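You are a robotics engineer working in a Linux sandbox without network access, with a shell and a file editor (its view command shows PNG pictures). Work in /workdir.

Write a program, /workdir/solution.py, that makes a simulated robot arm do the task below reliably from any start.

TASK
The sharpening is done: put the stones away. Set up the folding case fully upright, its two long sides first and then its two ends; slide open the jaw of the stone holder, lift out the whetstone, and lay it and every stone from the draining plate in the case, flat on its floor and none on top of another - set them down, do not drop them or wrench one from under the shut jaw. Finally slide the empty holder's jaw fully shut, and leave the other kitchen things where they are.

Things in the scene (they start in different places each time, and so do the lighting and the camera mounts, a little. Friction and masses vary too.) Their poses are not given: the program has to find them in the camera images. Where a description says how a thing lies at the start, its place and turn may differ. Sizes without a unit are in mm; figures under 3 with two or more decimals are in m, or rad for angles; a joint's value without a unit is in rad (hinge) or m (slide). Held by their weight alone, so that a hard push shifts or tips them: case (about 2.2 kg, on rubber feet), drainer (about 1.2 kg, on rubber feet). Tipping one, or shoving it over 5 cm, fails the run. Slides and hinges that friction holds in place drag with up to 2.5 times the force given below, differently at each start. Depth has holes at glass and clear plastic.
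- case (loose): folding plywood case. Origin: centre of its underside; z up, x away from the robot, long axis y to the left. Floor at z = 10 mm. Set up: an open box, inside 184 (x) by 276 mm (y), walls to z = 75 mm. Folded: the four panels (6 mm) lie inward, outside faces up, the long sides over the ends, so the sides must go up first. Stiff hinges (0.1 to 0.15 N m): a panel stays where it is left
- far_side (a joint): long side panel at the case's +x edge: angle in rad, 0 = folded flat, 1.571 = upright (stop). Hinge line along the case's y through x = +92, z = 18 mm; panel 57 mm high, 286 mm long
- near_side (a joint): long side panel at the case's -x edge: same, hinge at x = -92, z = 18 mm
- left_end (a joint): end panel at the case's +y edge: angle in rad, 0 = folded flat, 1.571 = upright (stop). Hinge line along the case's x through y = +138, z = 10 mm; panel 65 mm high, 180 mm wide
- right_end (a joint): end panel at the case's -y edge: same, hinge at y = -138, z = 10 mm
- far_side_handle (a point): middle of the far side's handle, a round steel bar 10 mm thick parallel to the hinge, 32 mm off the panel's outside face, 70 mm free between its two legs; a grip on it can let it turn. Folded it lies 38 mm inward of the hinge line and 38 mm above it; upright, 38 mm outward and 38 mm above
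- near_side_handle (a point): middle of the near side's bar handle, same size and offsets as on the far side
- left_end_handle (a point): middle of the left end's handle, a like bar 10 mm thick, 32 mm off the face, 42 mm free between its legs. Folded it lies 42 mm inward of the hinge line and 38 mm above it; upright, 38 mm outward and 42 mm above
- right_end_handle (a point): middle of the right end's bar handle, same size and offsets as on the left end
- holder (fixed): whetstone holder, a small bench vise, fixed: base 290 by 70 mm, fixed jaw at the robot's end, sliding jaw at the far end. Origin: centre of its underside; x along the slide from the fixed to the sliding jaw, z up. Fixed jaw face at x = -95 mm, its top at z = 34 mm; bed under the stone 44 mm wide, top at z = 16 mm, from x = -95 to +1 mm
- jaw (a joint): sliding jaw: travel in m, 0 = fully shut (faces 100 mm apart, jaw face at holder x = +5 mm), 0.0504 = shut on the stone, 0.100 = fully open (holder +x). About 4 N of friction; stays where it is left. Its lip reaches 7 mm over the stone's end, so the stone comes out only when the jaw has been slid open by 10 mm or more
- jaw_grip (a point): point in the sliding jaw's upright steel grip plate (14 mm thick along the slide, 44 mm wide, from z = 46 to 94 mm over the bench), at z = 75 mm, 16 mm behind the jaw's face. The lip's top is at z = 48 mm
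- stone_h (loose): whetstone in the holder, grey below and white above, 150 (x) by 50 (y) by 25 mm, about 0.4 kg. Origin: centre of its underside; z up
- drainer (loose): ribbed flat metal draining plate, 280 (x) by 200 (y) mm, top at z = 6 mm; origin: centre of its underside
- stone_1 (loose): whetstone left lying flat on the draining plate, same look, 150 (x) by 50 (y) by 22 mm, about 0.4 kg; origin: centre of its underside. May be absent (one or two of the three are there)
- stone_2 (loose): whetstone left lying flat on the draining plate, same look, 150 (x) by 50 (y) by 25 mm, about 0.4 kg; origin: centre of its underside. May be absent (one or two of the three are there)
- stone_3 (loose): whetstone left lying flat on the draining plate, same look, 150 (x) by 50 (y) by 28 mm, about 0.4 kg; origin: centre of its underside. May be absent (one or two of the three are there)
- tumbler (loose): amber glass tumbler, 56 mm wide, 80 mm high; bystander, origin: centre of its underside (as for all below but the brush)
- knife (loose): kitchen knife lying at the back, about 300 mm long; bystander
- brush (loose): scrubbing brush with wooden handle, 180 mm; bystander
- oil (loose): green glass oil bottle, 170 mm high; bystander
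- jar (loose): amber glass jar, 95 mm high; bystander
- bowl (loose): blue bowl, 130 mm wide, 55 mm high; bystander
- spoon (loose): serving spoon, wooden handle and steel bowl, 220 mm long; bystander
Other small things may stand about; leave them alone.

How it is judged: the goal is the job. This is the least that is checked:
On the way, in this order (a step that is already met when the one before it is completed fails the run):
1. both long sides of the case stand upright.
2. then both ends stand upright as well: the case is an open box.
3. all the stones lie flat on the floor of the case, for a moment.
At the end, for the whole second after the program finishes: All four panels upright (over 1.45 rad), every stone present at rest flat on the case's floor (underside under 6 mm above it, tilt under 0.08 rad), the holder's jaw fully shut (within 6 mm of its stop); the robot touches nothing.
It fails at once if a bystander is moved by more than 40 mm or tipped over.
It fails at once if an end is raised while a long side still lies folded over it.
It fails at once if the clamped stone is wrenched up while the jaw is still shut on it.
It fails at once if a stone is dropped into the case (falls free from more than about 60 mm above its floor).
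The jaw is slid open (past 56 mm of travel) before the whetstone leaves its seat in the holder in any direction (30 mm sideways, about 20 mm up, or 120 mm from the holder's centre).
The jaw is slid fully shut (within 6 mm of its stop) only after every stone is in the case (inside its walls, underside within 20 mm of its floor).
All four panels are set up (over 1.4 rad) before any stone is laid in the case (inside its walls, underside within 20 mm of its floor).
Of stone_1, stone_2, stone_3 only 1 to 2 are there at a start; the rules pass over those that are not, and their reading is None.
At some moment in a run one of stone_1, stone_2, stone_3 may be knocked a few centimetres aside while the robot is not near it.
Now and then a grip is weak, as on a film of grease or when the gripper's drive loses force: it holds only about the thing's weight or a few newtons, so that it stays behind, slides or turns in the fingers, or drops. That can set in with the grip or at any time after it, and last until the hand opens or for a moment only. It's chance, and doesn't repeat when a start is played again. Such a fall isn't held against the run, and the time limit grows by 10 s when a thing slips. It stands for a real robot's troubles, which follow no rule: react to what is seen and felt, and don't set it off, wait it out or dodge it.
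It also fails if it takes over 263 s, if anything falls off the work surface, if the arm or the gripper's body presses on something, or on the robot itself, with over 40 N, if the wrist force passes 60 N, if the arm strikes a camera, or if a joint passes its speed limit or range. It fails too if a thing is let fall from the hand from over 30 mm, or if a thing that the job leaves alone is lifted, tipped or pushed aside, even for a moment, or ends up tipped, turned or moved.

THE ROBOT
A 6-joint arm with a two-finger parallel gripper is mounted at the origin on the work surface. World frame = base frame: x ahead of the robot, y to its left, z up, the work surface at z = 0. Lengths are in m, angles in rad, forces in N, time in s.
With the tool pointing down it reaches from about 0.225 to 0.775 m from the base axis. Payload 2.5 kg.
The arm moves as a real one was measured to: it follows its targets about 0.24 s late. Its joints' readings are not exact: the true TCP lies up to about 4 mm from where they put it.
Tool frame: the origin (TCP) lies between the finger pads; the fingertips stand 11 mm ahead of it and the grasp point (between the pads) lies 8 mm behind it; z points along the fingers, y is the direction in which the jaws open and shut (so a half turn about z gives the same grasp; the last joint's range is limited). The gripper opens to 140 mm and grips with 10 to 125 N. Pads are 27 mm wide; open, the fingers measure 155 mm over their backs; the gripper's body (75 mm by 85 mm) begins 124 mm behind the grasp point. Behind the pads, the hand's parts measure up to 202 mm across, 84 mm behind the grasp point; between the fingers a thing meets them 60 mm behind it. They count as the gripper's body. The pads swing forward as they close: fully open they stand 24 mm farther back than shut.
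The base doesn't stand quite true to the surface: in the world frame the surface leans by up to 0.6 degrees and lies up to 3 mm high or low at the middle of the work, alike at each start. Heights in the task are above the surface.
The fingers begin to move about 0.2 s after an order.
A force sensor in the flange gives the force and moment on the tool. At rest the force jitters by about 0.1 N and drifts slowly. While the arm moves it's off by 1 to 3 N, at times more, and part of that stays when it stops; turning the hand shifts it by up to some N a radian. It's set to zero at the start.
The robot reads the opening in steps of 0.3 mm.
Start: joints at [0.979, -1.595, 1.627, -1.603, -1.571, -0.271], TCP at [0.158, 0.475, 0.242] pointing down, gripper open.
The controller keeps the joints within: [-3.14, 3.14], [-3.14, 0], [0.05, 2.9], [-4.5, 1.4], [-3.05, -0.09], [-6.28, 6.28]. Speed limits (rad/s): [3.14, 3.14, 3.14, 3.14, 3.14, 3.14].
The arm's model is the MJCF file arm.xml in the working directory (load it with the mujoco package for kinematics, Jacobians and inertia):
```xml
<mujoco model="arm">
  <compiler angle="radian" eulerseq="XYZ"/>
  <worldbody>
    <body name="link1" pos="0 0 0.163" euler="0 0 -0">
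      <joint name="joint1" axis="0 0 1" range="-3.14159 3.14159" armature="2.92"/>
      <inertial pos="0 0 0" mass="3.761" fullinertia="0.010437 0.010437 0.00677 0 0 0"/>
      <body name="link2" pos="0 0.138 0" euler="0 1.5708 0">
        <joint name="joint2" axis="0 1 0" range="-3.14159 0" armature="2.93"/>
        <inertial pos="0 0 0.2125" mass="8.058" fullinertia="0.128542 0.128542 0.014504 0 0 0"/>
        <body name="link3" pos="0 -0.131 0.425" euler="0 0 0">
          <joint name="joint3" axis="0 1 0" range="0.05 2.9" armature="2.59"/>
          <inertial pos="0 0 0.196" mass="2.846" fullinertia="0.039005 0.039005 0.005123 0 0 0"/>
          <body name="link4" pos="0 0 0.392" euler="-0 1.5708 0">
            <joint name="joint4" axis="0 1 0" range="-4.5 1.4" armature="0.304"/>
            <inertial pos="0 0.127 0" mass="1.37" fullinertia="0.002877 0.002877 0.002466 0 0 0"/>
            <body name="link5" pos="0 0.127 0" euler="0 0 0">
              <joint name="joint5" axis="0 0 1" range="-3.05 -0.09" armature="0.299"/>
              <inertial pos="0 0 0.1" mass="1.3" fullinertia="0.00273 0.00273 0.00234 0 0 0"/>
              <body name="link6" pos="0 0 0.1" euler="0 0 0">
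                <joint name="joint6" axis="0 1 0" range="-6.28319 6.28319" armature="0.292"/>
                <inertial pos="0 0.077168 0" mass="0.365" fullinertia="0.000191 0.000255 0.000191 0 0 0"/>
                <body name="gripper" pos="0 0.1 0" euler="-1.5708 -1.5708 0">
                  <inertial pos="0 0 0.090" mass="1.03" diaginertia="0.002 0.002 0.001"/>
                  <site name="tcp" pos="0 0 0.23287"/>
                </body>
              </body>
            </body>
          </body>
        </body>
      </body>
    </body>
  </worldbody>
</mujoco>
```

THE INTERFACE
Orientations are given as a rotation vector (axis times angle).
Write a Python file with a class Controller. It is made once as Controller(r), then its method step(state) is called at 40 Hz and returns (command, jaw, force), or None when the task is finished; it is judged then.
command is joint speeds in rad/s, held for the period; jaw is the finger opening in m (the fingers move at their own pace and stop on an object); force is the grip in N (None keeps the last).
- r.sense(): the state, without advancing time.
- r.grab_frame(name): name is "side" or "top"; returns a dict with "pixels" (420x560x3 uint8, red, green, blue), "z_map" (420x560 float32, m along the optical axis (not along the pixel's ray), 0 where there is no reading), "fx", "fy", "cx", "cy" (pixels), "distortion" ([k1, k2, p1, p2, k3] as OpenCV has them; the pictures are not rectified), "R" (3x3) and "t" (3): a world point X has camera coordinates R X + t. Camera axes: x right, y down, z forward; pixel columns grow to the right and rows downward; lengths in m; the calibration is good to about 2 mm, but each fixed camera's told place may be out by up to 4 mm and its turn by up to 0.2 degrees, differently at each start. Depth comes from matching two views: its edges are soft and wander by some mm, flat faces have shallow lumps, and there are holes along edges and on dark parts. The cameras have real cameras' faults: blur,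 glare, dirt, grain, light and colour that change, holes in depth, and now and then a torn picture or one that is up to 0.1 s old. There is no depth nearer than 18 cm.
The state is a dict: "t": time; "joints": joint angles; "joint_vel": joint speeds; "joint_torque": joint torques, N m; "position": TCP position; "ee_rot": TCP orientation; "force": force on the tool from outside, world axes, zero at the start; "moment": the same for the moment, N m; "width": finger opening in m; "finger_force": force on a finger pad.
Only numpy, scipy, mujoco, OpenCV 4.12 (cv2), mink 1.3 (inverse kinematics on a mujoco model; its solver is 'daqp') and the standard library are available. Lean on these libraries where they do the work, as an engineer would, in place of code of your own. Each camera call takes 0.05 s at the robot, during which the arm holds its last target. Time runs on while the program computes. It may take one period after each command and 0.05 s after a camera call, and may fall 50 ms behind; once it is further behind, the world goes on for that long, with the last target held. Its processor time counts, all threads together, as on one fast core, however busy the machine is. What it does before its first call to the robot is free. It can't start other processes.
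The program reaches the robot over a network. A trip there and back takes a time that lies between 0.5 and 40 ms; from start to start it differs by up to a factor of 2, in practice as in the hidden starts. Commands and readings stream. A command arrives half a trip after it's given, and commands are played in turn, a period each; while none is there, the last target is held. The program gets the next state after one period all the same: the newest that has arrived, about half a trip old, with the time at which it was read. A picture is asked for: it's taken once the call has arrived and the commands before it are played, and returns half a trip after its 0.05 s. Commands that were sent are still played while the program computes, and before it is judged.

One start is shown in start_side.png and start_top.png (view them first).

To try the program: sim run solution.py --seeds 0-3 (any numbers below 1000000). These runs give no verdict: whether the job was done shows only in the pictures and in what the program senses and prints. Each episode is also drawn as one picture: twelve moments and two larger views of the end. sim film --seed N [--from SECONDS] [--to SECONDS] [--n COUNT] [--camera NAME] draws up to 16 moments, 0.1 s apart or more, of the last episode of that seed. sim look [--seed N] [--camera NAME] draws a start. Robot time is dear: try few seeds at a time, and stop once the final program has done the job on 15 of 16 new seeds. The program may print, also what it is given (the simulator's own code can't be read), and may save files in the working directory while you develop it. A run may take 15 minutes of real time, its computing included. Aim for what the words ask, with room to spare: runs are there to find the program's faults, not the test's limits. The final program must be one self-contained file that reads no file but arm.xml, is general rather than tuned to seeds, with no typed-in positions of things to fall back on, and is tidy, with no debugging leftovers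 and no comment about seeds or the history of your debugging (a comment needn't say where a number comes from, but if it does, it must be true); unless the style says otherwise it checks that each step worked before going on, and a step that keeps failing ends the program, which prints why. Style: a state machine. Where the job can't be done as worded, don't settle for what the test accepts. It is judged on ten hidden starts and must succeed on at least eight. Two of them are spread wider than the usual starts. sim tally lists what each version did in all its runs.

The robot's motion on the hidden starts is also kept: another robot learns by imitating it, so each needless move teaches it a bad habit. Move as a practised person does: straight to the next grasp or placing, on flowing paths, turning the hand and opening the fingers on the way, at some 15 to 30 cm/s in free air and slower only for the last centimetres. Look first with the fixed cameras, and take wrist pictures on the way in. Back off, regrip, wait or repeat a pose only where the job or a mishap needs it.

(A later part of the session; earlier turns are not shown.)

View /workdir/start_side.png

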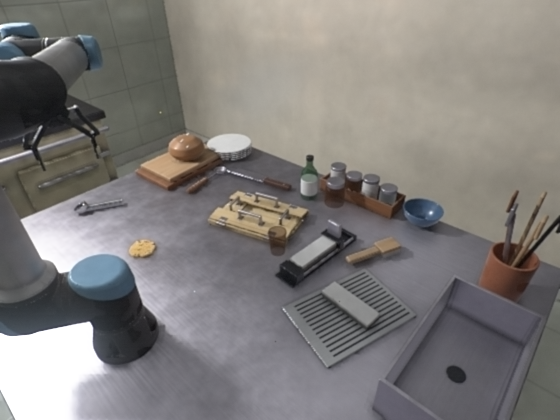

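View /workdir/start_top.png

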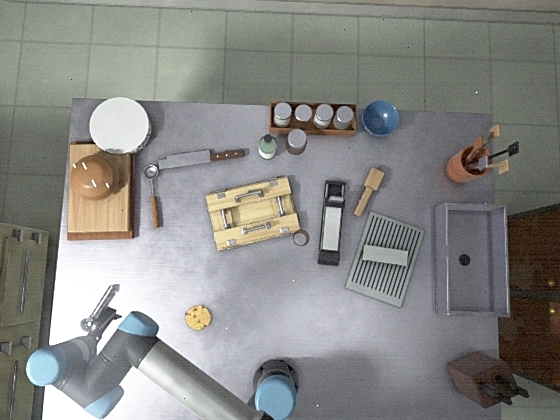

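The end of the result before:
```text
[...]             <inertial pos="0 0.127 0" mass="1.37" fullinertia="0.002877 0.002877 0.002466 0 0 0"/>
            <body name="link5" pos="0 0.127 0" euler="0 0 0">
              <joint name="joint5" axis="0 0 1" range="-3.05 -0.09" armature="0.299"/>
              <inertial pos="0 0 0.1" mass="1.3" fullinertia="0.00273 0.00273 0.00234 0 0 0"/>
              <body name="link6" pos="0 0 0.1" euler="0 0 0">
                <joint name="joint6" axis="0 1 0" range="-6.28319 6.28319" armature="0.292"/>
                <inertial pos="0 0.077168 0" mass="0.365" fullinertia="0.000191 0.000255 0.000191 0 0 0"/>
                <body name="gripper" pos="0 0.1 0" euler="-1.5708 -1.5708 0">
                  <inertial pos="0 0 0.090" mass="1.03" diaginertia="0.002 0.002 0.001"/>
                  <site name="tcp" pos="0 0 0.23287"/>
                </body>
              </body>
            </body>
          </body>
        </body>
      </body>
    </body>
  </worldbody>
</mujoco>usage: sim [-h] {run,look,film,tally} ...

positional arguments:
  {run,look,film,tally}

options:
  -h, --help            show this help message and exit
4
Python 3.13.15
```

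```bash
cd /workdir; for c in run look film tally; do sim $c --help; done; ls pics; python -c "import matplotlib; print(matplotlib.__version__)"; python -c "import PIL"; sim tally
```

```text
usage: sim run [-h] [--seeds SEEDS] [--film] program

positional arguments:
  program

options:
  -h, --help     show this help message and exit
  --seeds SEEDS
  --film
usage: sim look [-h] [--seed SEED] [--camera CAMERA]

options:
  -h, --help       show this help message and exit
  --seed SEED
  --camera CAMERA
usage: sim film [-h] [--seed SEED] [--from START] [--to STOP] [--n N]
                [--camera CAMERA]

options:
  -h, --help       show this help message and exit
  --seed SEED
  --from START
  --to STOP
  --n N
  --camera CAMERA
usage: sim tally [-h] [program]

positional arguments:
  program

options:
  -h, --help  show this help message and exit
no runs yet
Traceback (most recent call last):
  File "<string>", line 1, in <module>
    import matplotlib; print(matplotlib.__version__)
    ^^^^^^^^^^^^^^^^^
ModuleNotFoundError: No module named 'matplotlib'
```

```bash
cd /workdir; mkdir -p data; cat > cap.py <<'E'
import numpy as np, pickle, os, time
class Controller:
    def __init__(s,r):
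        s.r=r
        print(r.sense())
        fr={'top':[],'side':[]}
        for i in range(6):
            for n in fr: fr[n].append(r.grab_frame(n))
        print(r.sense()['t'])
        k=len(os.listdir('data'))
        pickle.dump(fr,open('data/cap%03d.pkl'%k,'wb'))
        print('saved',k)
        for n in fr: print({k:v for k,v in fr[n][0].items() if k not in('pixels','z_map')})
    def step(s,st): return None
E
time sim run cap.py --seeds 0-1; ls data pics
```

```text
seed 0: ran (2.15 s)
  peaks (forces smoothed over 0.04 s; joint_speed as a share of its limit): {'wrist_N': 0.03, 'joint_speed': 0.0}
  printed:
    {'t': 0.0, 'joints': array([ 0.978672, -1.594512,  1.627248, -1.603488, -1.5708  , -0.271368]), 'joint_vel': array([ 0.00104258, -0.00064458, -0.00125948, -0.00077618, -0.00096956,
           -0.00024098]), 'joint_torque': array([ 6.61444264e-02, -2.27838625e+01, -2.36913172e+01, -2.66895768e+00,
           -1.36900778e-02,  1.42898380e-02]), 'position': array([0.15766071, 0.47447948, 0.24217984]), 'ee_rot': array([ 2.54766377e+00,  1.83817725e+00, -6.33207276e-05]), 'force': array([0., 0., 0.]), 'moment': array([-6.59189132e-05, -9.27500168e-04,  5.61054497e-04]), 'finger_force': 0.0, 'width': 0.139935}
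    0.8417
    saved 0
    {'fx': 468.46625, 'fy': 468.46625, 'cx': 279.5, 'cy': 209.5, 'distortion': array([0., 0., 0., 0., 0.]), 'R': array([[-0.00589201, -0.999943  , -0.00890359],
           [-0.98819464,  0.00718543, -0.15303504],
           [ 0.15309029,  0.00789679, -0.98818065]]), 't': array([0.01563905, 0.58488478, 1.50701683])}
    {'fx': 372.64500000000004, 'fy': 372.64500000000004, 'cx': 279.5, 'cy': 209.5, 'distortion': array([-0.05,  0.06,  0.  ,  0.  ,  0.  ]), 'R': array([[ 0.67769863, -0.73533639,  0.00222676],
           [-0.41023337, -0.38058781, -0.82877108],
           [ 0.61027301,  0.56074353, -0.55958336]]), 't': array([-0.38783682,  0.30200329,  0.8809545 ])}
seed 1: ran (2.16 s)
  peaks (forces smoothed over 0.04 s; joint_speed as a share of its limit): {'wrist_N': 0.03, 'joint_speed': 0.0}
  printed:
    {'t': 0.0, 'joints': array([ 0.978708, -1.594488,  1.627212, -1.603524, -1.570788, -0.271284]), 'joint_vel': array([ 8.89194456e-05,  2.76886360e-05, -1.05607875e-03, -2.59616985e-04,
            1.68418256e-03,  9.62320771e-04]), 'joint_torque': array([  0.07388519, -22.83067086, -23.67365011,  -2.66365659,
             0.02575511,   0.03325258]), 'position': array([0.15765501, 0.47450923, 0.24218958]), 'ee_rot': array([-2.54771576e+00, -1.83812179e+00, -8.82085016e-07]), 'force': array([0., 0., 0.]), 'moment': array([0.01075025, 0.00716642, 0.00405081]), 'finger_force': 0.0, 'width': 0.139935}
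    0.85
    saved 1
    {'fx': 468.46625, 'fy': 468.46625, 'cx': 279.5, 'cy': 209.5, 'distortion': array([0., 0., 0., 0., 0.]), 'R': array([[-0.02000767, -0.99970625, -0.01367874],
           [-0.98704443,  0.02192902, -0.15894152],
           [ 0.15919479,  0.01032148, -0.98719324]]), 't': array([0.03768121, 0.58236171, 1.52807463])}
    {'fx': 372.64500000000004, 'fy': 372.64500000000004, 'cx': 279.5, 'cy': 209.5, 'distortion': array([-0.05,  0.06,  0.  ,  0.  ,  0.  ]), 'R': array([[ 0.66276736, -0.74829143, -0.02827304],
           [-0.44160897, -0.36008678, -0.82177797],
           [ 0.60474866,  0.55713325, -0.56910597]]), 't': array([-0.36448979,  0.32241334,  0.88524239])}
2 run
data:
cap000.pkl
cap001.pkl

pics:

real	0m7.720s
user	0m0.026s
sys	0m0.000s
```

```bash
cd /workdir; sed -i '/print(r.sense())/d; /for n in fr: print/d' cap.py; sim run cap.py --seeds 2-23 | grep -c saved; ls data pics
cat > v.py <<'E'
import pickle,numpy as np,cv2,sys
ims=[]
for k in range(12):
    fr=pickle.load(open('data/cap%03d.pkl'%k,'rb'))
    ims.append(cv2.resize(fr['top'][0]['pixels'][90:370,120:480,::-1],None,fx=1.4,fy=1.4,interpolation=cv2.INTER_CUBIC))
cv2.imwrite('m.png',np.vstack([np.hstack(ims[i*3:i*3+3]) for i in range(4)]))
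E
python v.py
```

View /workdir/m.png

```text
22
data:
cap000.pkl
cap001.pkl
cap002.pkl
cap003.pkl
cap004.pkl
cap005.pkl
cap006.pkl
cap007.pkl
cap008.pkl
cap009.pkl
cap010.pkl
cap011.pkl
cap012.pkl
cap013.pkl
cap014.pkl
cap015.pkl
cap016.pkl
cap017.pkl
cap018.pkl
cap019.pkl
cap020.pkl
cap021.pkl
cap022.pkl
cap023.pkl

pics:
```

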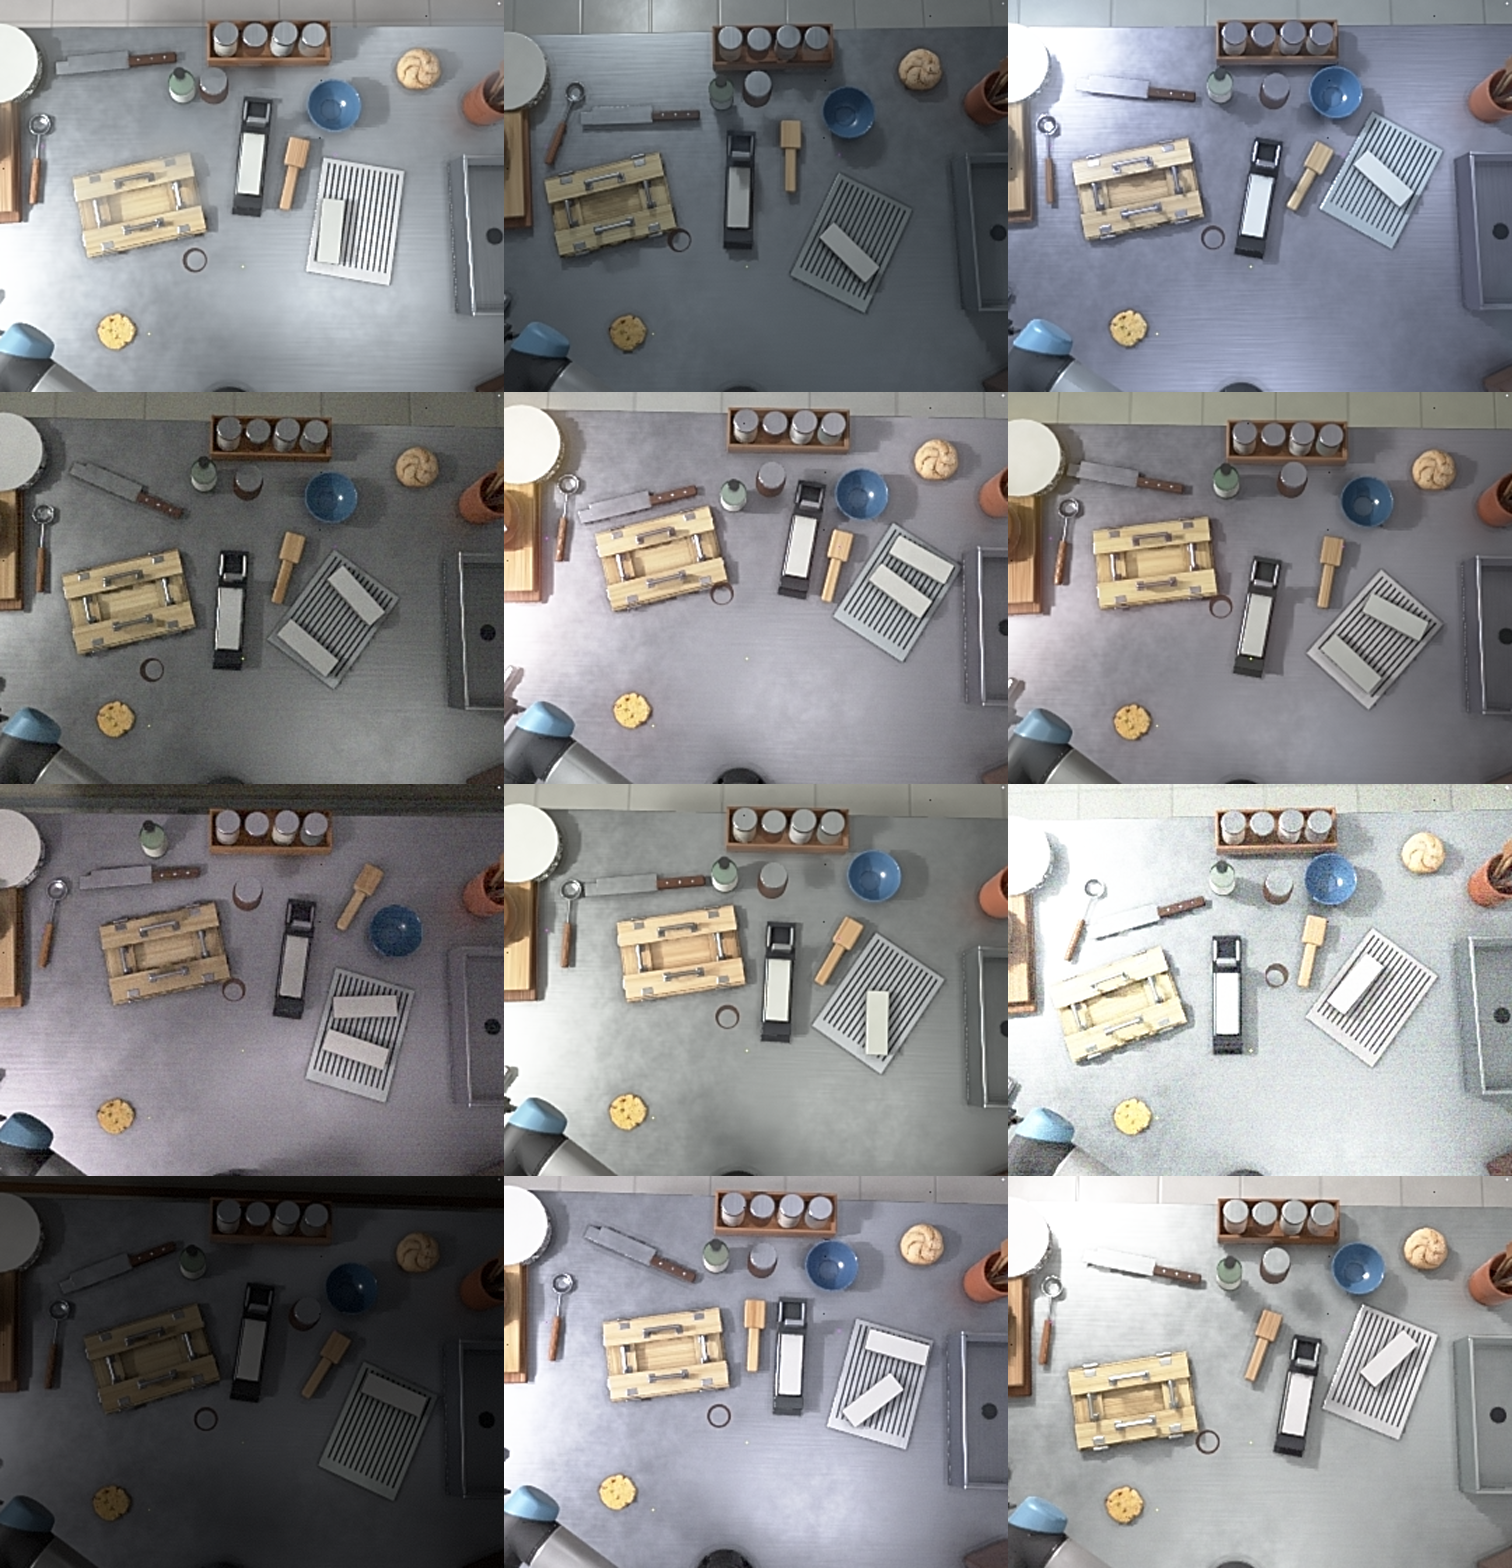

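```bash
cd /workdir; cat > util.py <<'E'
import pickle,numpy as np,cv2,sys
def load(k): return pickle.load(open('data/cap%03d.pkl'%k,'rb'))
def cloud(f,z):
    v,u=np.mgrid[:420,:560]
    K=np.array([[f['fx'],0,f['cx']],[0,f['fy'],f['cy']],[0,0,1]])
    n=cv2.undistortPoints(np.stack([u,v],-1).reshape(-1,1,2).astype(np.float64),K,f['distortion']).reshape(420,560,2)
    P=np.dstack([n*z[...,None],z])
    return (P-f['t'])@f['R']
def med(fs):
    z=np.stack([f['z_map'] for f in fs]); z=np.where(z>0,z,np.nan)
    import warnings; warnings.simplefilter('ignore')
    return np.nanmedian(z,0), np.mean([f['pixels'] for f in fs],0)
def hcol(h,lo=-.01,hi=.07):
    c=cv2.applyColorMap(np.clip(np.nan_to_num((h-lo)/(hi-lo))*255,0,255).astype(np.uint8),cv2.COLORMAP_TURBO); c[np.isnan(h)]=0; return c
E
cat > v.py <<'E'
from util import *
k=int(sys.argv[1]); fr=load(k)
rows=[]
for n,sl in (('top',np.s_[130:310,160:440]),('side',np.s_[170:350,160:440])):
    z,im=med(fr[n]); P=cloud(fr[n][0],z)
    z1,_=med(fr[n][:1]); P1=cloud(fr[n][0],z1)
    print(n,np.nanmedian(np.nanstd([np.where(f['z_map']>0,f['z_map'],np.nan)[sl] for f in fr[n]],0)), -fr[n][0]['R'].T@fr[n][0]['t'])
    up=lambda a,i=cv2.INTER_NEAREST:cv2.resize(a[sl],None,fx=3,fy=3,interpolation=i)
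    rows.append(np.vstack([up(im[...,::-1].astype(np.uint8),cv2.INTER_CUBIC),up(hcol(P[...,2])),up(hcol(P1[...,2]))]))
cv2.imwrite('m.png',np.hstack(rows))
E
python v.py 3; sim look --seed 3 --camera xx
```

View /workdir/m.png

```text
top 0.0040242905 [0.34198248 0.02700789 1.60484303]
side 0.0027334306 [-0.15569605 -0.64735894  0.77986837]
refused: cameras: side, top
```

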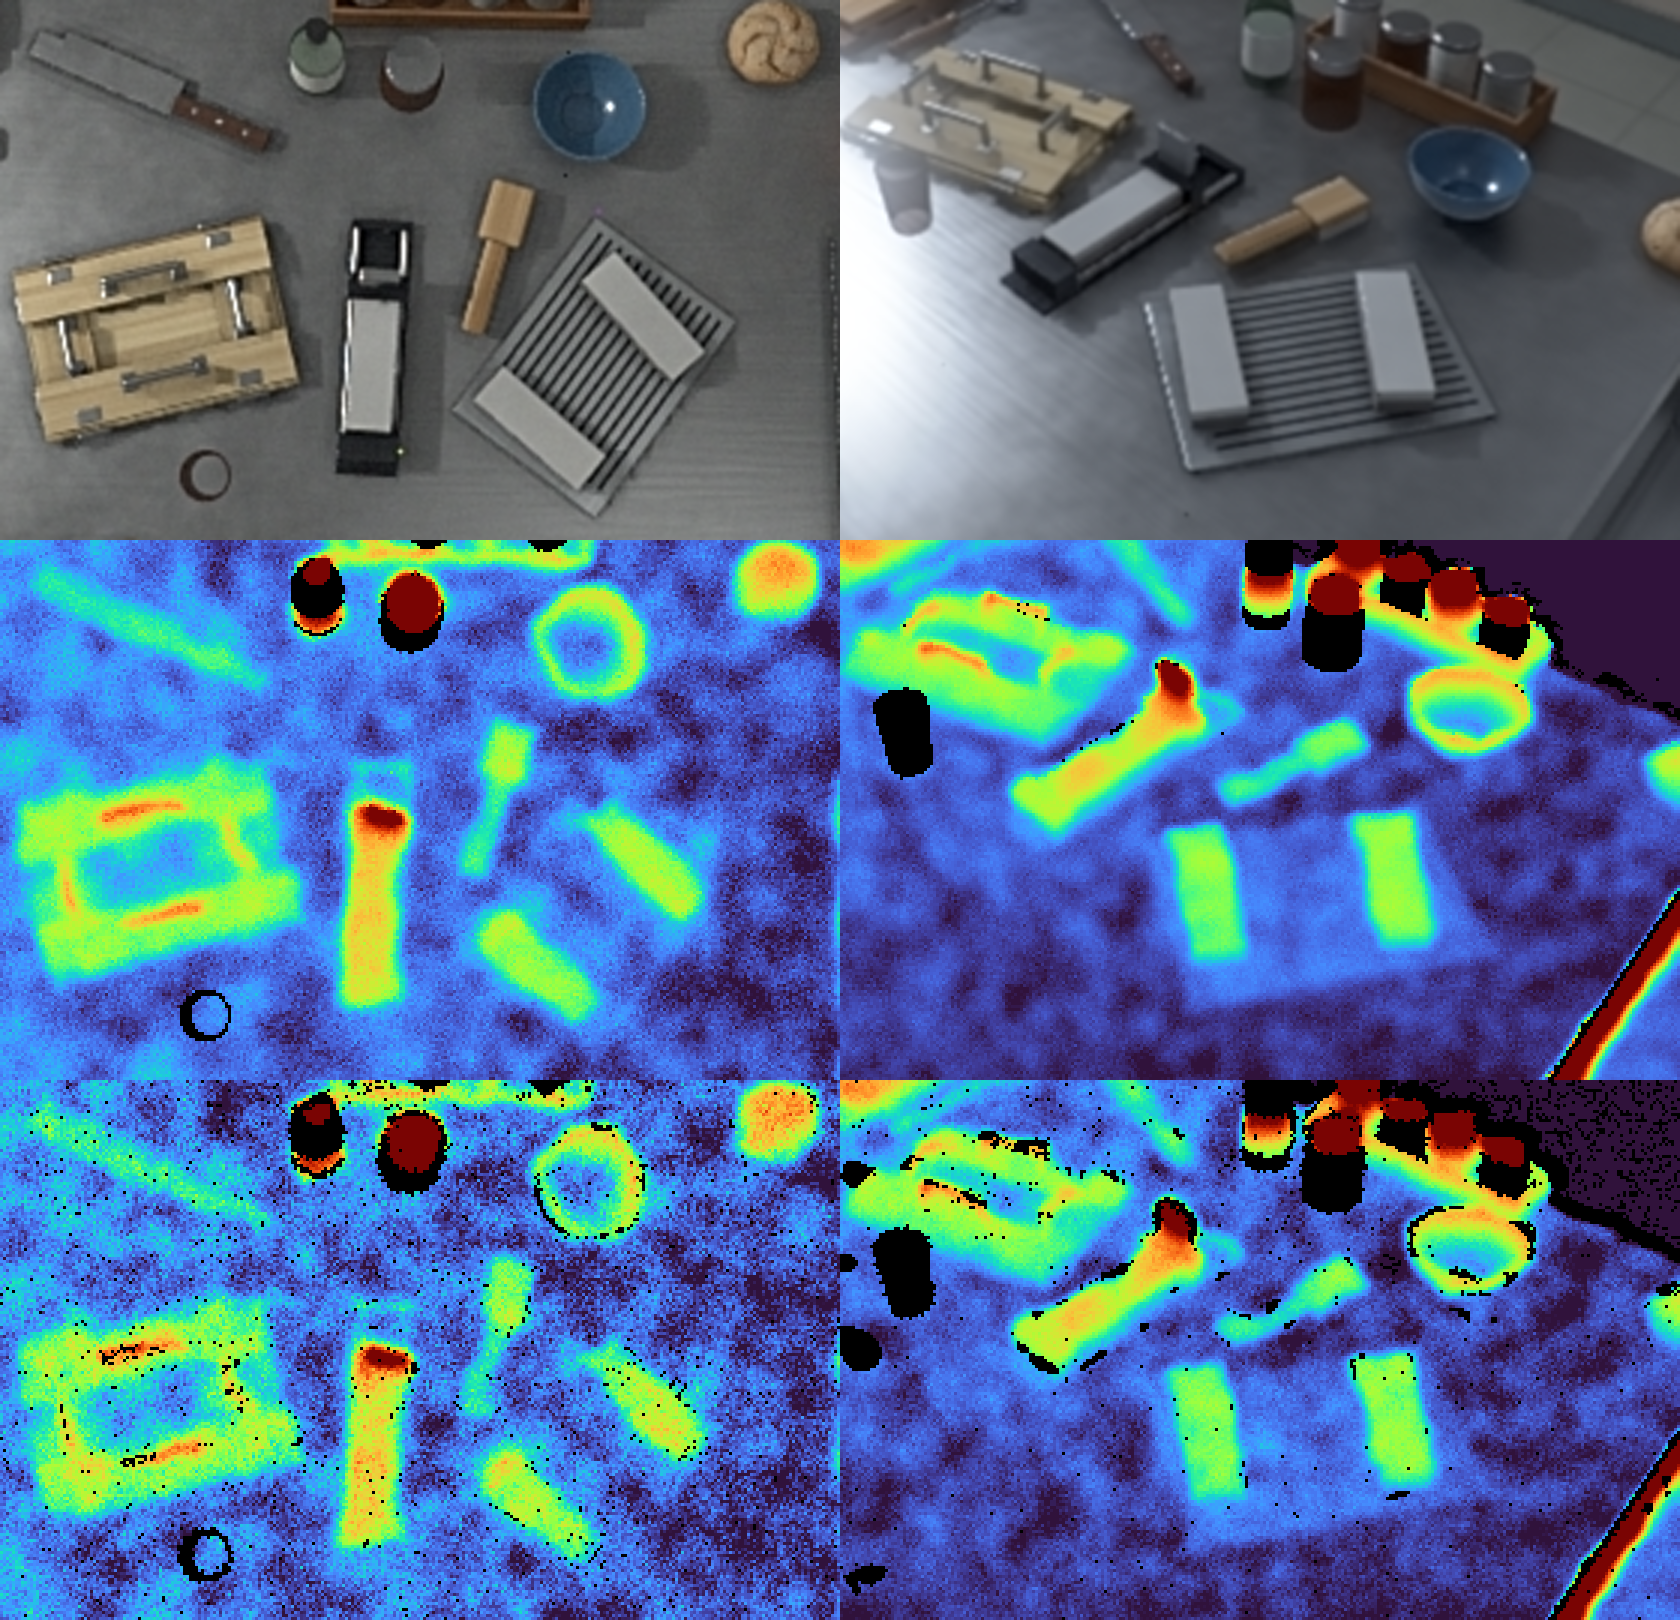

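```bash
cd /workdir; cat > v.py <<'E'
from util import *
np.set_printoptions(precision=2,suppress=True,linewidth=150)
out=[]
for k in range(24):
    fr=load(k); row=[]
    for n in ('top','side'):
        z,im=med(fr[n]); P=cloud(fr[n][0],z).reshape(-1,3)
        m=(P[:,0]>.2)&(P[:,0]<.8)&(abs(P[:,1])<.5)&(abs(P[:,2])<.02); Q=P[m]
        A=np.c_[Q[:,0]-.5,Q[:,1],np.ones(len(Q))]; w=np.ones(len(Q),bool)
        for t in (.012,.008,.006,.006,.006):
            c=np.linalg.lstsq(A[w],Q[w,2],rcond=None)[0]; w=abs(A@c-Q[:,2])<t
        row+=list(c*1000)
        row+=[np.ptp([f['pixels'].mean() for f in fr[n]])]
    out.append(row)
out=np.array(out);print(out);print(out.mean(0),out.std(0))
fr=load(7)
a=[]
for k in (7,10,2):
  fr=load(k)
  z,im=med(fr['side']); a.append(cv2.resize(im[175:300,170:400,::-1].astype(np.uint8),None,fx=4,fy=4,interpolation=cv2.INTER_LANCZOS4))
  z,im=med(fr['top']); a[-1]=np.hstack([a[-1],cv2.resize(im[160:285,160:360,::-1].astype(np.uint8),None,fx=4,fy=4,interpolation=cv2.INTER_LANCZOS4)])
cv2.imwrite('m.png',np.vstack(a))
E
python v.py
```

View /workdir/m.png

```text
[[  4.05  11.15  -5.14   0.    -0.86  10.61  -2.08   0.  ]
 [  3.44  13.53  -2.23   0.01   0.22  10.26  -1.65   1.08]
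 [  1.87   8.55   0.95   0.     6.1   11.     3.26   0.09]
 [  4.63   9.97   0.93   0.54   5.38  11.74  -1.68   0.14]
 [  4.52   6.94  -7.51   0.52   5.45   5.43  -2.25   0.05]
 [  0.78   9.42  -3.47   1.85   0.76  12.07  -3.11   0.39]
 [  4.09   4.91   0.57   1.04   3.93   8.3    1.28   0.23]
 [  5.09   7.66   0.86   0.12   3.23   9.14  -3.07   1.39]
 [  4.65   9.73   3.77   0.37   0.66  12.91 -10.05   0.13]
 [  0.11   8.33   2.71   1.11  -0.98   5.83  -4.24   0.16]
 [  4.25  10.72  -2.06   0.43  -0.65  12.93  -1.27   1.49]
 [  7.63  12.09  -5.67   0.04   4.11   9.03  -1.34   1.26]
 [  6.58   8.62  -3.78   0.13   0.62   8.24   1.9    0.03]
 [ -1.22   7.46   2.01   6.96   0.13  10.11   1.05   5.27]
 [ -0.41   9.3    7.65   4.97   2.29   9.76   0.46   0.43]
 [  0.43   8.99   8.96   0.5    0.81   9.85  -3.9    0.31]
 [  1.33   7.99  -0.42   0.09   3.31   9.83   1.11   0.02]
 [  2.55  10.7    5.32   3.03   3.32   7.4   -1.66   1.09]
 [  4.57   9.37 -11.66   0.05   3.53  12.44   0.45   0.12]
 [  4.25  10.95  -0.08   0.     4.48   9.9    2.02   0.  ]
 [  2.35   6.7    7.18   6.51   4.57   7.63  -6.15   0.  ]
 [  5.96  11.67  -2.28   0.28   5.78   9.12  -4.57   0.21]
 [  2.69  11.94  -2.31   3.48  -0.88  10.23  -4.07   0.18]
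 [  6.34  10.14  -0.13   0.     1.46  10.26  -2.52   0.43]]
[ 3.36  9.45 -0.24  1.33  2.37  9.75 -1.75  0.6 ] [2.29 1.94 4.75 2.05 2.29 1.93 2.92 1.08]
```

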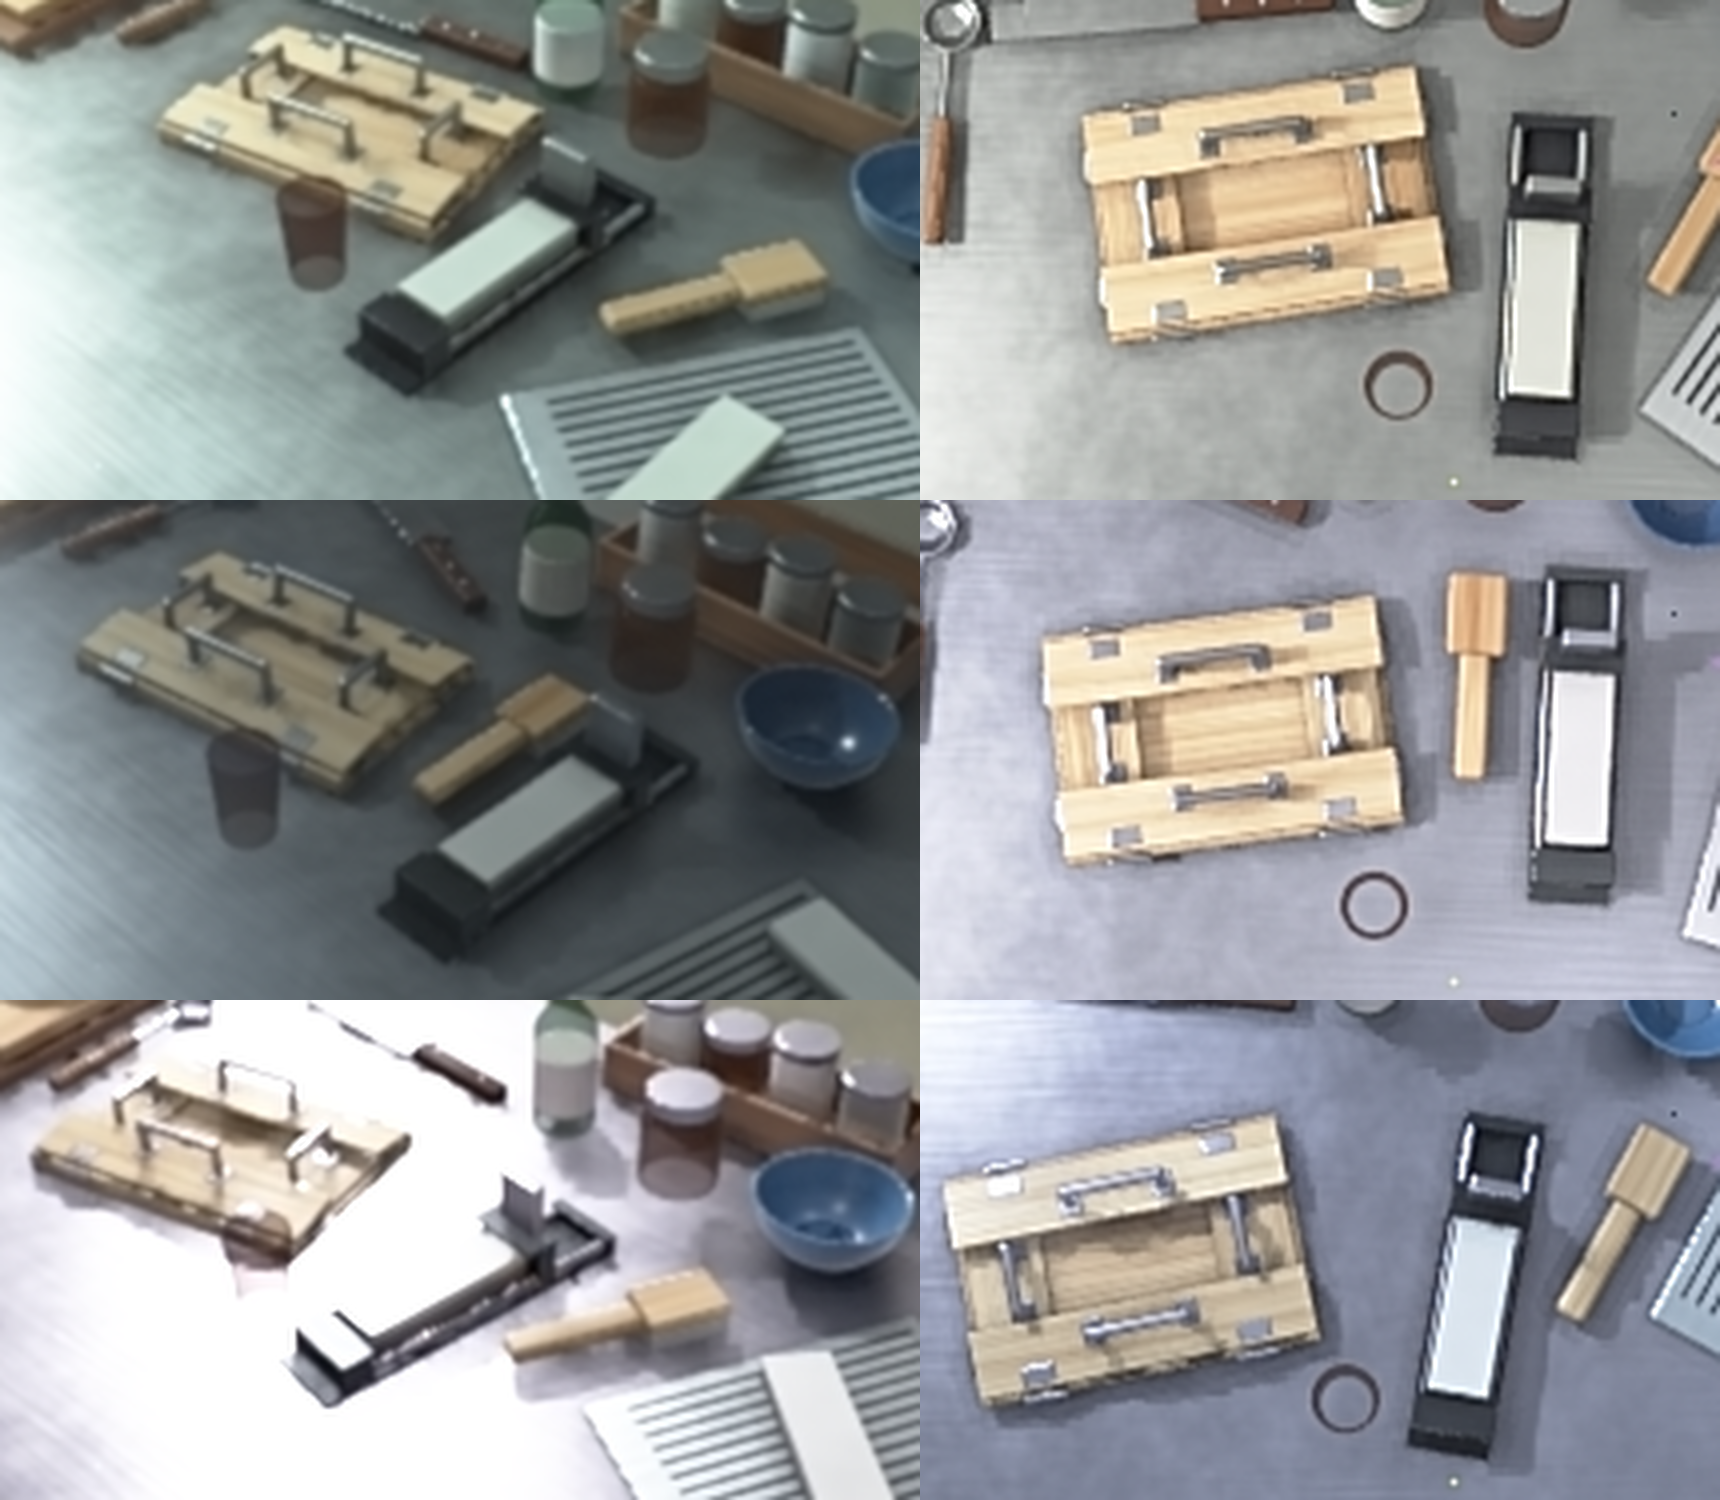

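```bash
cd /workdir; cat > per.py <<'E'
import math
import cv2
import numpy as np
from scipy.spatial.transform import Rotation

cv2.setNumThreads(1)
CAMERAS = ("top", "side")
CELL = 0.004
MAP_MIN, MAP_SHAPE = np.array([0.0, -0.85]), (225, 425)

def turn(yaw):
    c, s = math.cos(yaw), math.sin(yaw)
    return np.array([[c, -s, 0.0], [s, c, 0.0], [0.0, 0.0, 1.0]])

class Camera:
    def __init__(self, frame):
        self.K = np.array([[frame["fx"], 0, frame["cx"]], [0, frame["fy"], frame["cy"]], [0, 0, 1.0]])
        self.dist = np.asarray(frame["distortion"], float)
        self.R = np.array(frame["R"], float)
        self.centre = -self.R.T @ frame["t"]
        rows, cols = frame["z_map"].shape
        pixels = np.dstack(np.meshgrid(np.arange(cols), np.arange(rows))).astype(np.float32)
        flat = cv2.undistortPoints(pixels.reshape(-1, 1, 2), self.K, self.dist).reshape(rows, cols, 2)
        self.rays = np.dstack([flat, np.ones((rows, cols), np.float32)])

    def load(self, frames):
        depth = np.stack([f["z_map"] for f in frames])
        count = (depth > 0).sum(0)
        self.depth = np.where(2 * count >= len(frames), depth.sum(0) / np.maximum(count, 1), 0).astype(np.float32)
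        self.image = np.mean([f["pixels"] for f in frames], 0, dtype=np.float32)
        soft = cv2.GaussianBlur(np.log(self.image + 12), (0, 0), 0.7)
        self.slope = np.dstack([cv2.Sobel(soft, cv2.CV_32F, 1, 0, scale=1/8), cv2.Sobel(soft, cv2.CV_32F, 0, 1, scale=1/8)])

    def points(self):
        seen = self.depth > 0
        return (self.rays[seen] * self.depth[seen, None]) @ self.R + self.centre

    def project(self, pts):
        c = (pts - self.centre) @ self.R.T
        n = c[..., :2] / c[..., 2:]
        r2 = (n ** 2).sum(-1, keepdims=True)
        n = n * (1 + r2 * (self.dist[0] + r2 * (self.dist[1] + r2 * self.dist[4])))
        return (n * self.K[[0, 1], [0, 1]] + self.K[:2, 2]).astype(np.float32)

    def bench_plane(self):
        p = self.points()[::5]
        p = p[(abs(p[:, 0] - 0.5) < 0.33) & (abs(p[:, 1]) < 0.55) & (abs(p[:, 2]) < 0.025)]
        A = np.c_[p[:, 0] - .5, p[:, 1], np.ones(len(p))]
        keep = np.ones(len(p), bool)
        for band in (0.012, 0.008, 0.006, 0.006, 0.006):
            plane = np.linalg.lstsq(A[keep], p[keep, 2], rcond=None)[0]
            keep = abs(A @ plane - p[:, 2]) < band
        return plane

def lean(plane):
    return Rotation.from_rotvec([plane[1], -plane[0], 0]).as_matrix()

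def level(cams):
    planes=[c.bench_plane() for c in cams]
    common=np.mean(planes,0); common[2]=np.clip(common[2]*.4,-.003,.003)
    mid=np.array([.5,0,0])
    for c,p in zip(cams,planes):
        height=(c.centre-mid-[0,0,p[2]])@lean(p)[:,2]
        c.centre=(c.centre-mid-[0,0,common[2]])@lean(common)+mid
        c.centre[2]=height
        c.R=c.R@lean(p)
    return common

def height_map(cams):
    total, weight = np.zeros(MAP_SHAPE, np.float32), np.zeros(MAP_SHAPE, np.float32)
    for cam in cams:
        p = cam.points()
        ij = np.round((p[:, :2] - MAP_MIN) / CELL).astype(int)
        ok = (ij >= 0).all(1) & (ij < MAP_SHAPE).all(1) & (p[:, 2] < 0.2) & (p[:,2]>-.03)
        idx = np.ravel_multi_index(ij[ok].T, MAP_SHAPE)
        n = np.bincount(idx, minlength=total.size).reshape(MAP_SHAPE)
        h = np.bincount(idx, p[ok, 2], minlength=total.size).reshape(MAP_SHAPE)
        total += h / np.maximum(n, 1); weight += n > 0
    total, weight = (cv2.GaussianBlur(a, (0, 0), 0.8) for a in (total, weight))
    return total / np.maximum(weight, 1e-3), weight > 0.1

# x0,x1,y0,y1,z
def mirrored(bs): return [b for x0,x1,y0,y1,z in bs for b in ((x0,x1,y0,y1,z),(-x1,-x0,-y1,-y0,z))]
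CASE_BLOCKS=[(-.098,.098,-.144,.144,.010)]+mirrored([(-.09,.09,.073,.138,.018),(.035,.096,-.143,.143,.026),(.047,.061,-.045,.045,.05),(-.03,.03,.089,.103,.04)])
HOLDER_BLOCKS=[(-.145,.145,-.035,.035,.012),(-.13,-.095,-.033,.033,.034),(-.095,.055,-.025,.025,.041),(.05,.09,-.033,.033,.046),(.063,.080,-.022,.022,.08)]
STONE_BLOCKS=[(-.075,.075,-.025,.025,.03)]

def relief(blocks, yaw, margin):
    b=np.array(blocks)
    lo,hi=b[:,[0,2]].min(0)-margin,b[:,[1,3]].max(0)+margin
    n=int(np.hypot(*np.maximum(-lo,hi))/CELL)+1
    g=np.stack(np.mgrid[-n:n+1,-n:n+1],-1)*CELL@turn(yaw)[:2,:2]
    t=np.zeros(g.shape[:2],np.float32)
    for x0,x1,y0,y1,z in blocks:
        t[(g[...,0]>=x0)&(g[...,0]<=x1)&(g[...,1]>=y0)&(g[...,1]<=y1)]=z
    return cv2.GaussianBlur(t,(0,0),1.2),((g>=lo)&(g<=hi)).all(-1).astype(np.float32)

def match(heights, blocks, yaws, margin):
    """rms misfit map, with free level"""
    best=np.full(heights.shape,np.inf,np.float32); ang=np.zeros(heights.shape)
    f=lambda a,k: cv2.filter2D(a,-1,k,borderType=cv2.BORDER_CONSTANT)
    for yaw in yaws:
        t,m=relief(blocks,yaw,margin); m/=m.sum()
        t0=t-(t*m).sum()
        var=f(heights**2,m)-f(heights,m)**2
        tv=(t0**2*m).sum()
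        e=(var-2*f(heights,t0*m)+tv)/tv
        b=e<best; best[b]=e[b]; ang[b]=yaw
    return best,ang

def peaks(err,ang,n,rad=.04):
    err=err.copy(); out=[]
    for _ in range(n):
        i,j=np.unravel_index(err.argmin(),err.shape)
        out.append((np.r_[MAP_MIN+CELL*np.array([i,j]),ang[i,j]],err[i,j]))
        cv2.circle(err,(int(j),int(i)),int(rad/CELL),9,-1)
    return out
E
cat > v.py <<'E'
from util import *
from per import *
import time
np.set_printoptions(precision=3,suppress=True,linewidth=170)
res={};ims=[]
for k in range(24):
    fr=load(k); t=time.time()
    cams=[Camera(fr[n][0]) for n in CAMERAS]
    for c,n in zip(cams,CAMERAS): c.load(fr[n][:3])
    pl=level(cams); H,seen=height_map(cams); H=np.clip(H,-.01,.1).astype(np.float32)
    t1=time.time()
    c=peaks(*match(H,CASE_BLOCKS,np.radians(np.arange(-90,90,6)),.016),2,.1)
    h=peaks(*match(H,HOLDER_BLOCKS,np.radians(np.arange(-90,90,5)),.016),2,.1)
    s=peaks(*match(H,STONE_BLOCKS,np.radians(np.arange(-90,90,7.5)),.014),5,.045)
    print(k,'%.2f %.2f'%(t1-t,time.time()-t1),c[0][0],'%.2f %.2f'%(c[0][1],c[1][1]),h[0][0],'%.2f %.2f'%(h[0][1],h[1][1]),np.array([x[1] for x in s]))
    res[k]=(c[0][0],h[0][0],[x[0] for x in s])
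    im=hcol(np.where(seen,H,np.nan))
    for p,e in s:
        if e<.6:
            q=(np.array([[-.075,-.025],[.075,-.025],[.075,.025],[-.075,.025]])@turn(p[2])[:2,:2].T+p[:2]-MAP_MIN)/CELL
            cv2.polylines(im,[np.round(q[:,::-1]).astype(np.int32)],True,(255,255,255) if e<.3 else (0,0,255))
    ims.append(im[::-1,::-1])
pickle.dump(res,open('coarse.pkl','wb'))
cv2.imwrite('m.png',np.vstack([np.hstack(ims[i*4:i*4+4]) for i in range(6)]))
E
python v.py
```

View /workdir/m.png

```text
0 0.13 1.10 [0.5   0.218 0.209] 0.14 0.79 [ 0.62  -0.058 -0.087] 0.09 0.43 [0.092 0.363 0.384 0.391 0.416]
1 0.10 1.06 [0.508 0.31  0.209] 0.15 0.83 [ 0.54  -0.006 -0.087] 0.07 0.44 [0.207 0.341 0.342 0.365 0.45 ]
2 0.10 1.10 [0.536 0.246 0.209] 0.14 0.80 [ 0.508 -0.05  -0.175] 0.07 0.48 [0.199 0.259 0.309 0.397 0.494]
3 0.10 1.09 [0.492 0.246 0.209] 0.16 0.85 [ 0.472 -0.002 -0.087] 0.06 0.43 [0.15  0.158 0.301 0.423 0.45 ]
4 0.10 1.08 [0.572 0.202 0.314] 0.16 0.83 [ 0.628 -0.142 -0.175] 0.07 0.46 [0.159 0.194 0.234 0.387 0.389]
5 0.10 1.08 [0.584 0.222 0.105] 0.16 0.85 [ 0.456 -0.034 -0.175] 0.06 0.45 [0.109 0.113 0.345 0.347 0.403]
6 0.10 1.05 [0.592 0.158 0.209] 0.15 0.86 [ 0.584 -0.162 -0.175] 0.06 0.46 [0.169 0.203 0.308 0.392 0.419]
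7 0.11 1.04 [0.58  0.154 0.209] 0.14 0.88 [ 0.52  -0.082  0.   ] 0.07 0.48 [0.193 0.374 0.438 0.455 0.51 ]
8 0.10 1.02 [0.476 0.306 0.314] 0.13 0.80 [0.492 0.038 0.   ] 0.06 0.42 [0.085 0.348 0.391 0.445 0.469]
9 0.10 1.02 [0.548 0.182 0.314] 0.15 0.86 [ 0.6   -0.066 -0.087] 0.08 0.47 [0.109 0.328 0.404 0.43  0.467]
10 0.10 1.00 [0.54  0.166 0.105] 0.15 0.86 [ 0.548 -0.142  0.   ] 0.08 0.46 [0.105 0.142 0.409 0.428 0.439]
11 0.10 1.00 [0.448 0.254 0.105] 0.19 0.83 [ 0.464 -0.146 -0.175] 0.06 0.47 [0.159 0.386 0.421 0.45  0.466]
12 0.09 1.04 [0.456 0.258 0.209] 0.14 0.85 [ 0.48  -0.114 -0.175] 0.07 0.48 [0.144 0.325 0.38  0.411 0.463]
13 0.10 1.08 [0.548 0.238 0.105] 0.17 0.80 [ 0.436 -0.058 -0.175] 0.08 0.50 [0.181 0.31  0.396 0.398 0.442]
14 0.10 1.05 [0.5   0.282 0.314] 0.15 0.82 [ 0.452  0.014 -0.087] 0.09 0.49 [0.133 0.365 0.388 0.403 0.438]
15 0.10 1.05 [0.544 0.306 0.105] 0.18 0.87 [ 0.556 -0.102 -0.087] 0.12 0.44 [0.2   0.343 0.367 0.444 0.447]
16 0.10 1.00 [0.48  0.194 0.209] 0.14 0.86 [ 0.608 -0.082  0.   ] 0.06 0.45 [0.152 0.318 0.42  0.44  0.443]
17 0.10 0.98 [0.428 0.298 0.314] 0.15 0.90 [ 0.552 -0.038 -0.087] 0.07 0.45 [0.109 0.379 0.379 0.404 0.47 ]
18 0.10 0.98 [0.468 0.274 0.105] 0.17 0.79 [ 0.644 -0.038 -0.087] 0.06 0.43 [0.227 0.295 0.383 0.431 0.466]
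19 0.09 0.97 [0.42  0.298 0.105] 0.16 0.89 [ 0.612  0.01  -0.087] 0.07 0.40 [0.157 0.389 0.393 0.44  0.476]
20 0.10 0.97 [0.468 0.282 0.209] 0.15 0.83 [ 0.612 -0.006  0.   ] 0.08 0.50 [0.196 0.356 0.382 0.395 0.46 ]
21 0.10 1.01 [0.568 0.138 0.105] 0.15 0.86 [ 0.544 -0.098 -0.175] 0.05 0.44 [0.135 0.298 0.373 0.411 0.431]
22 0.10 0.99 [0.464 0.274 0.314] 0.16 0.85 [ 0.576  0.034 -0.087] 0.07 0.44 [0.146 0.178 0.289 0.424 0.44 ]
23 0.10 0.99 [0.556 0.214 0.105] 0.17 0.87 [ 0.644 -0.034 -0.175] 0.07 0.47 [0.18  0.352 0.405 0.42  0.501]
```

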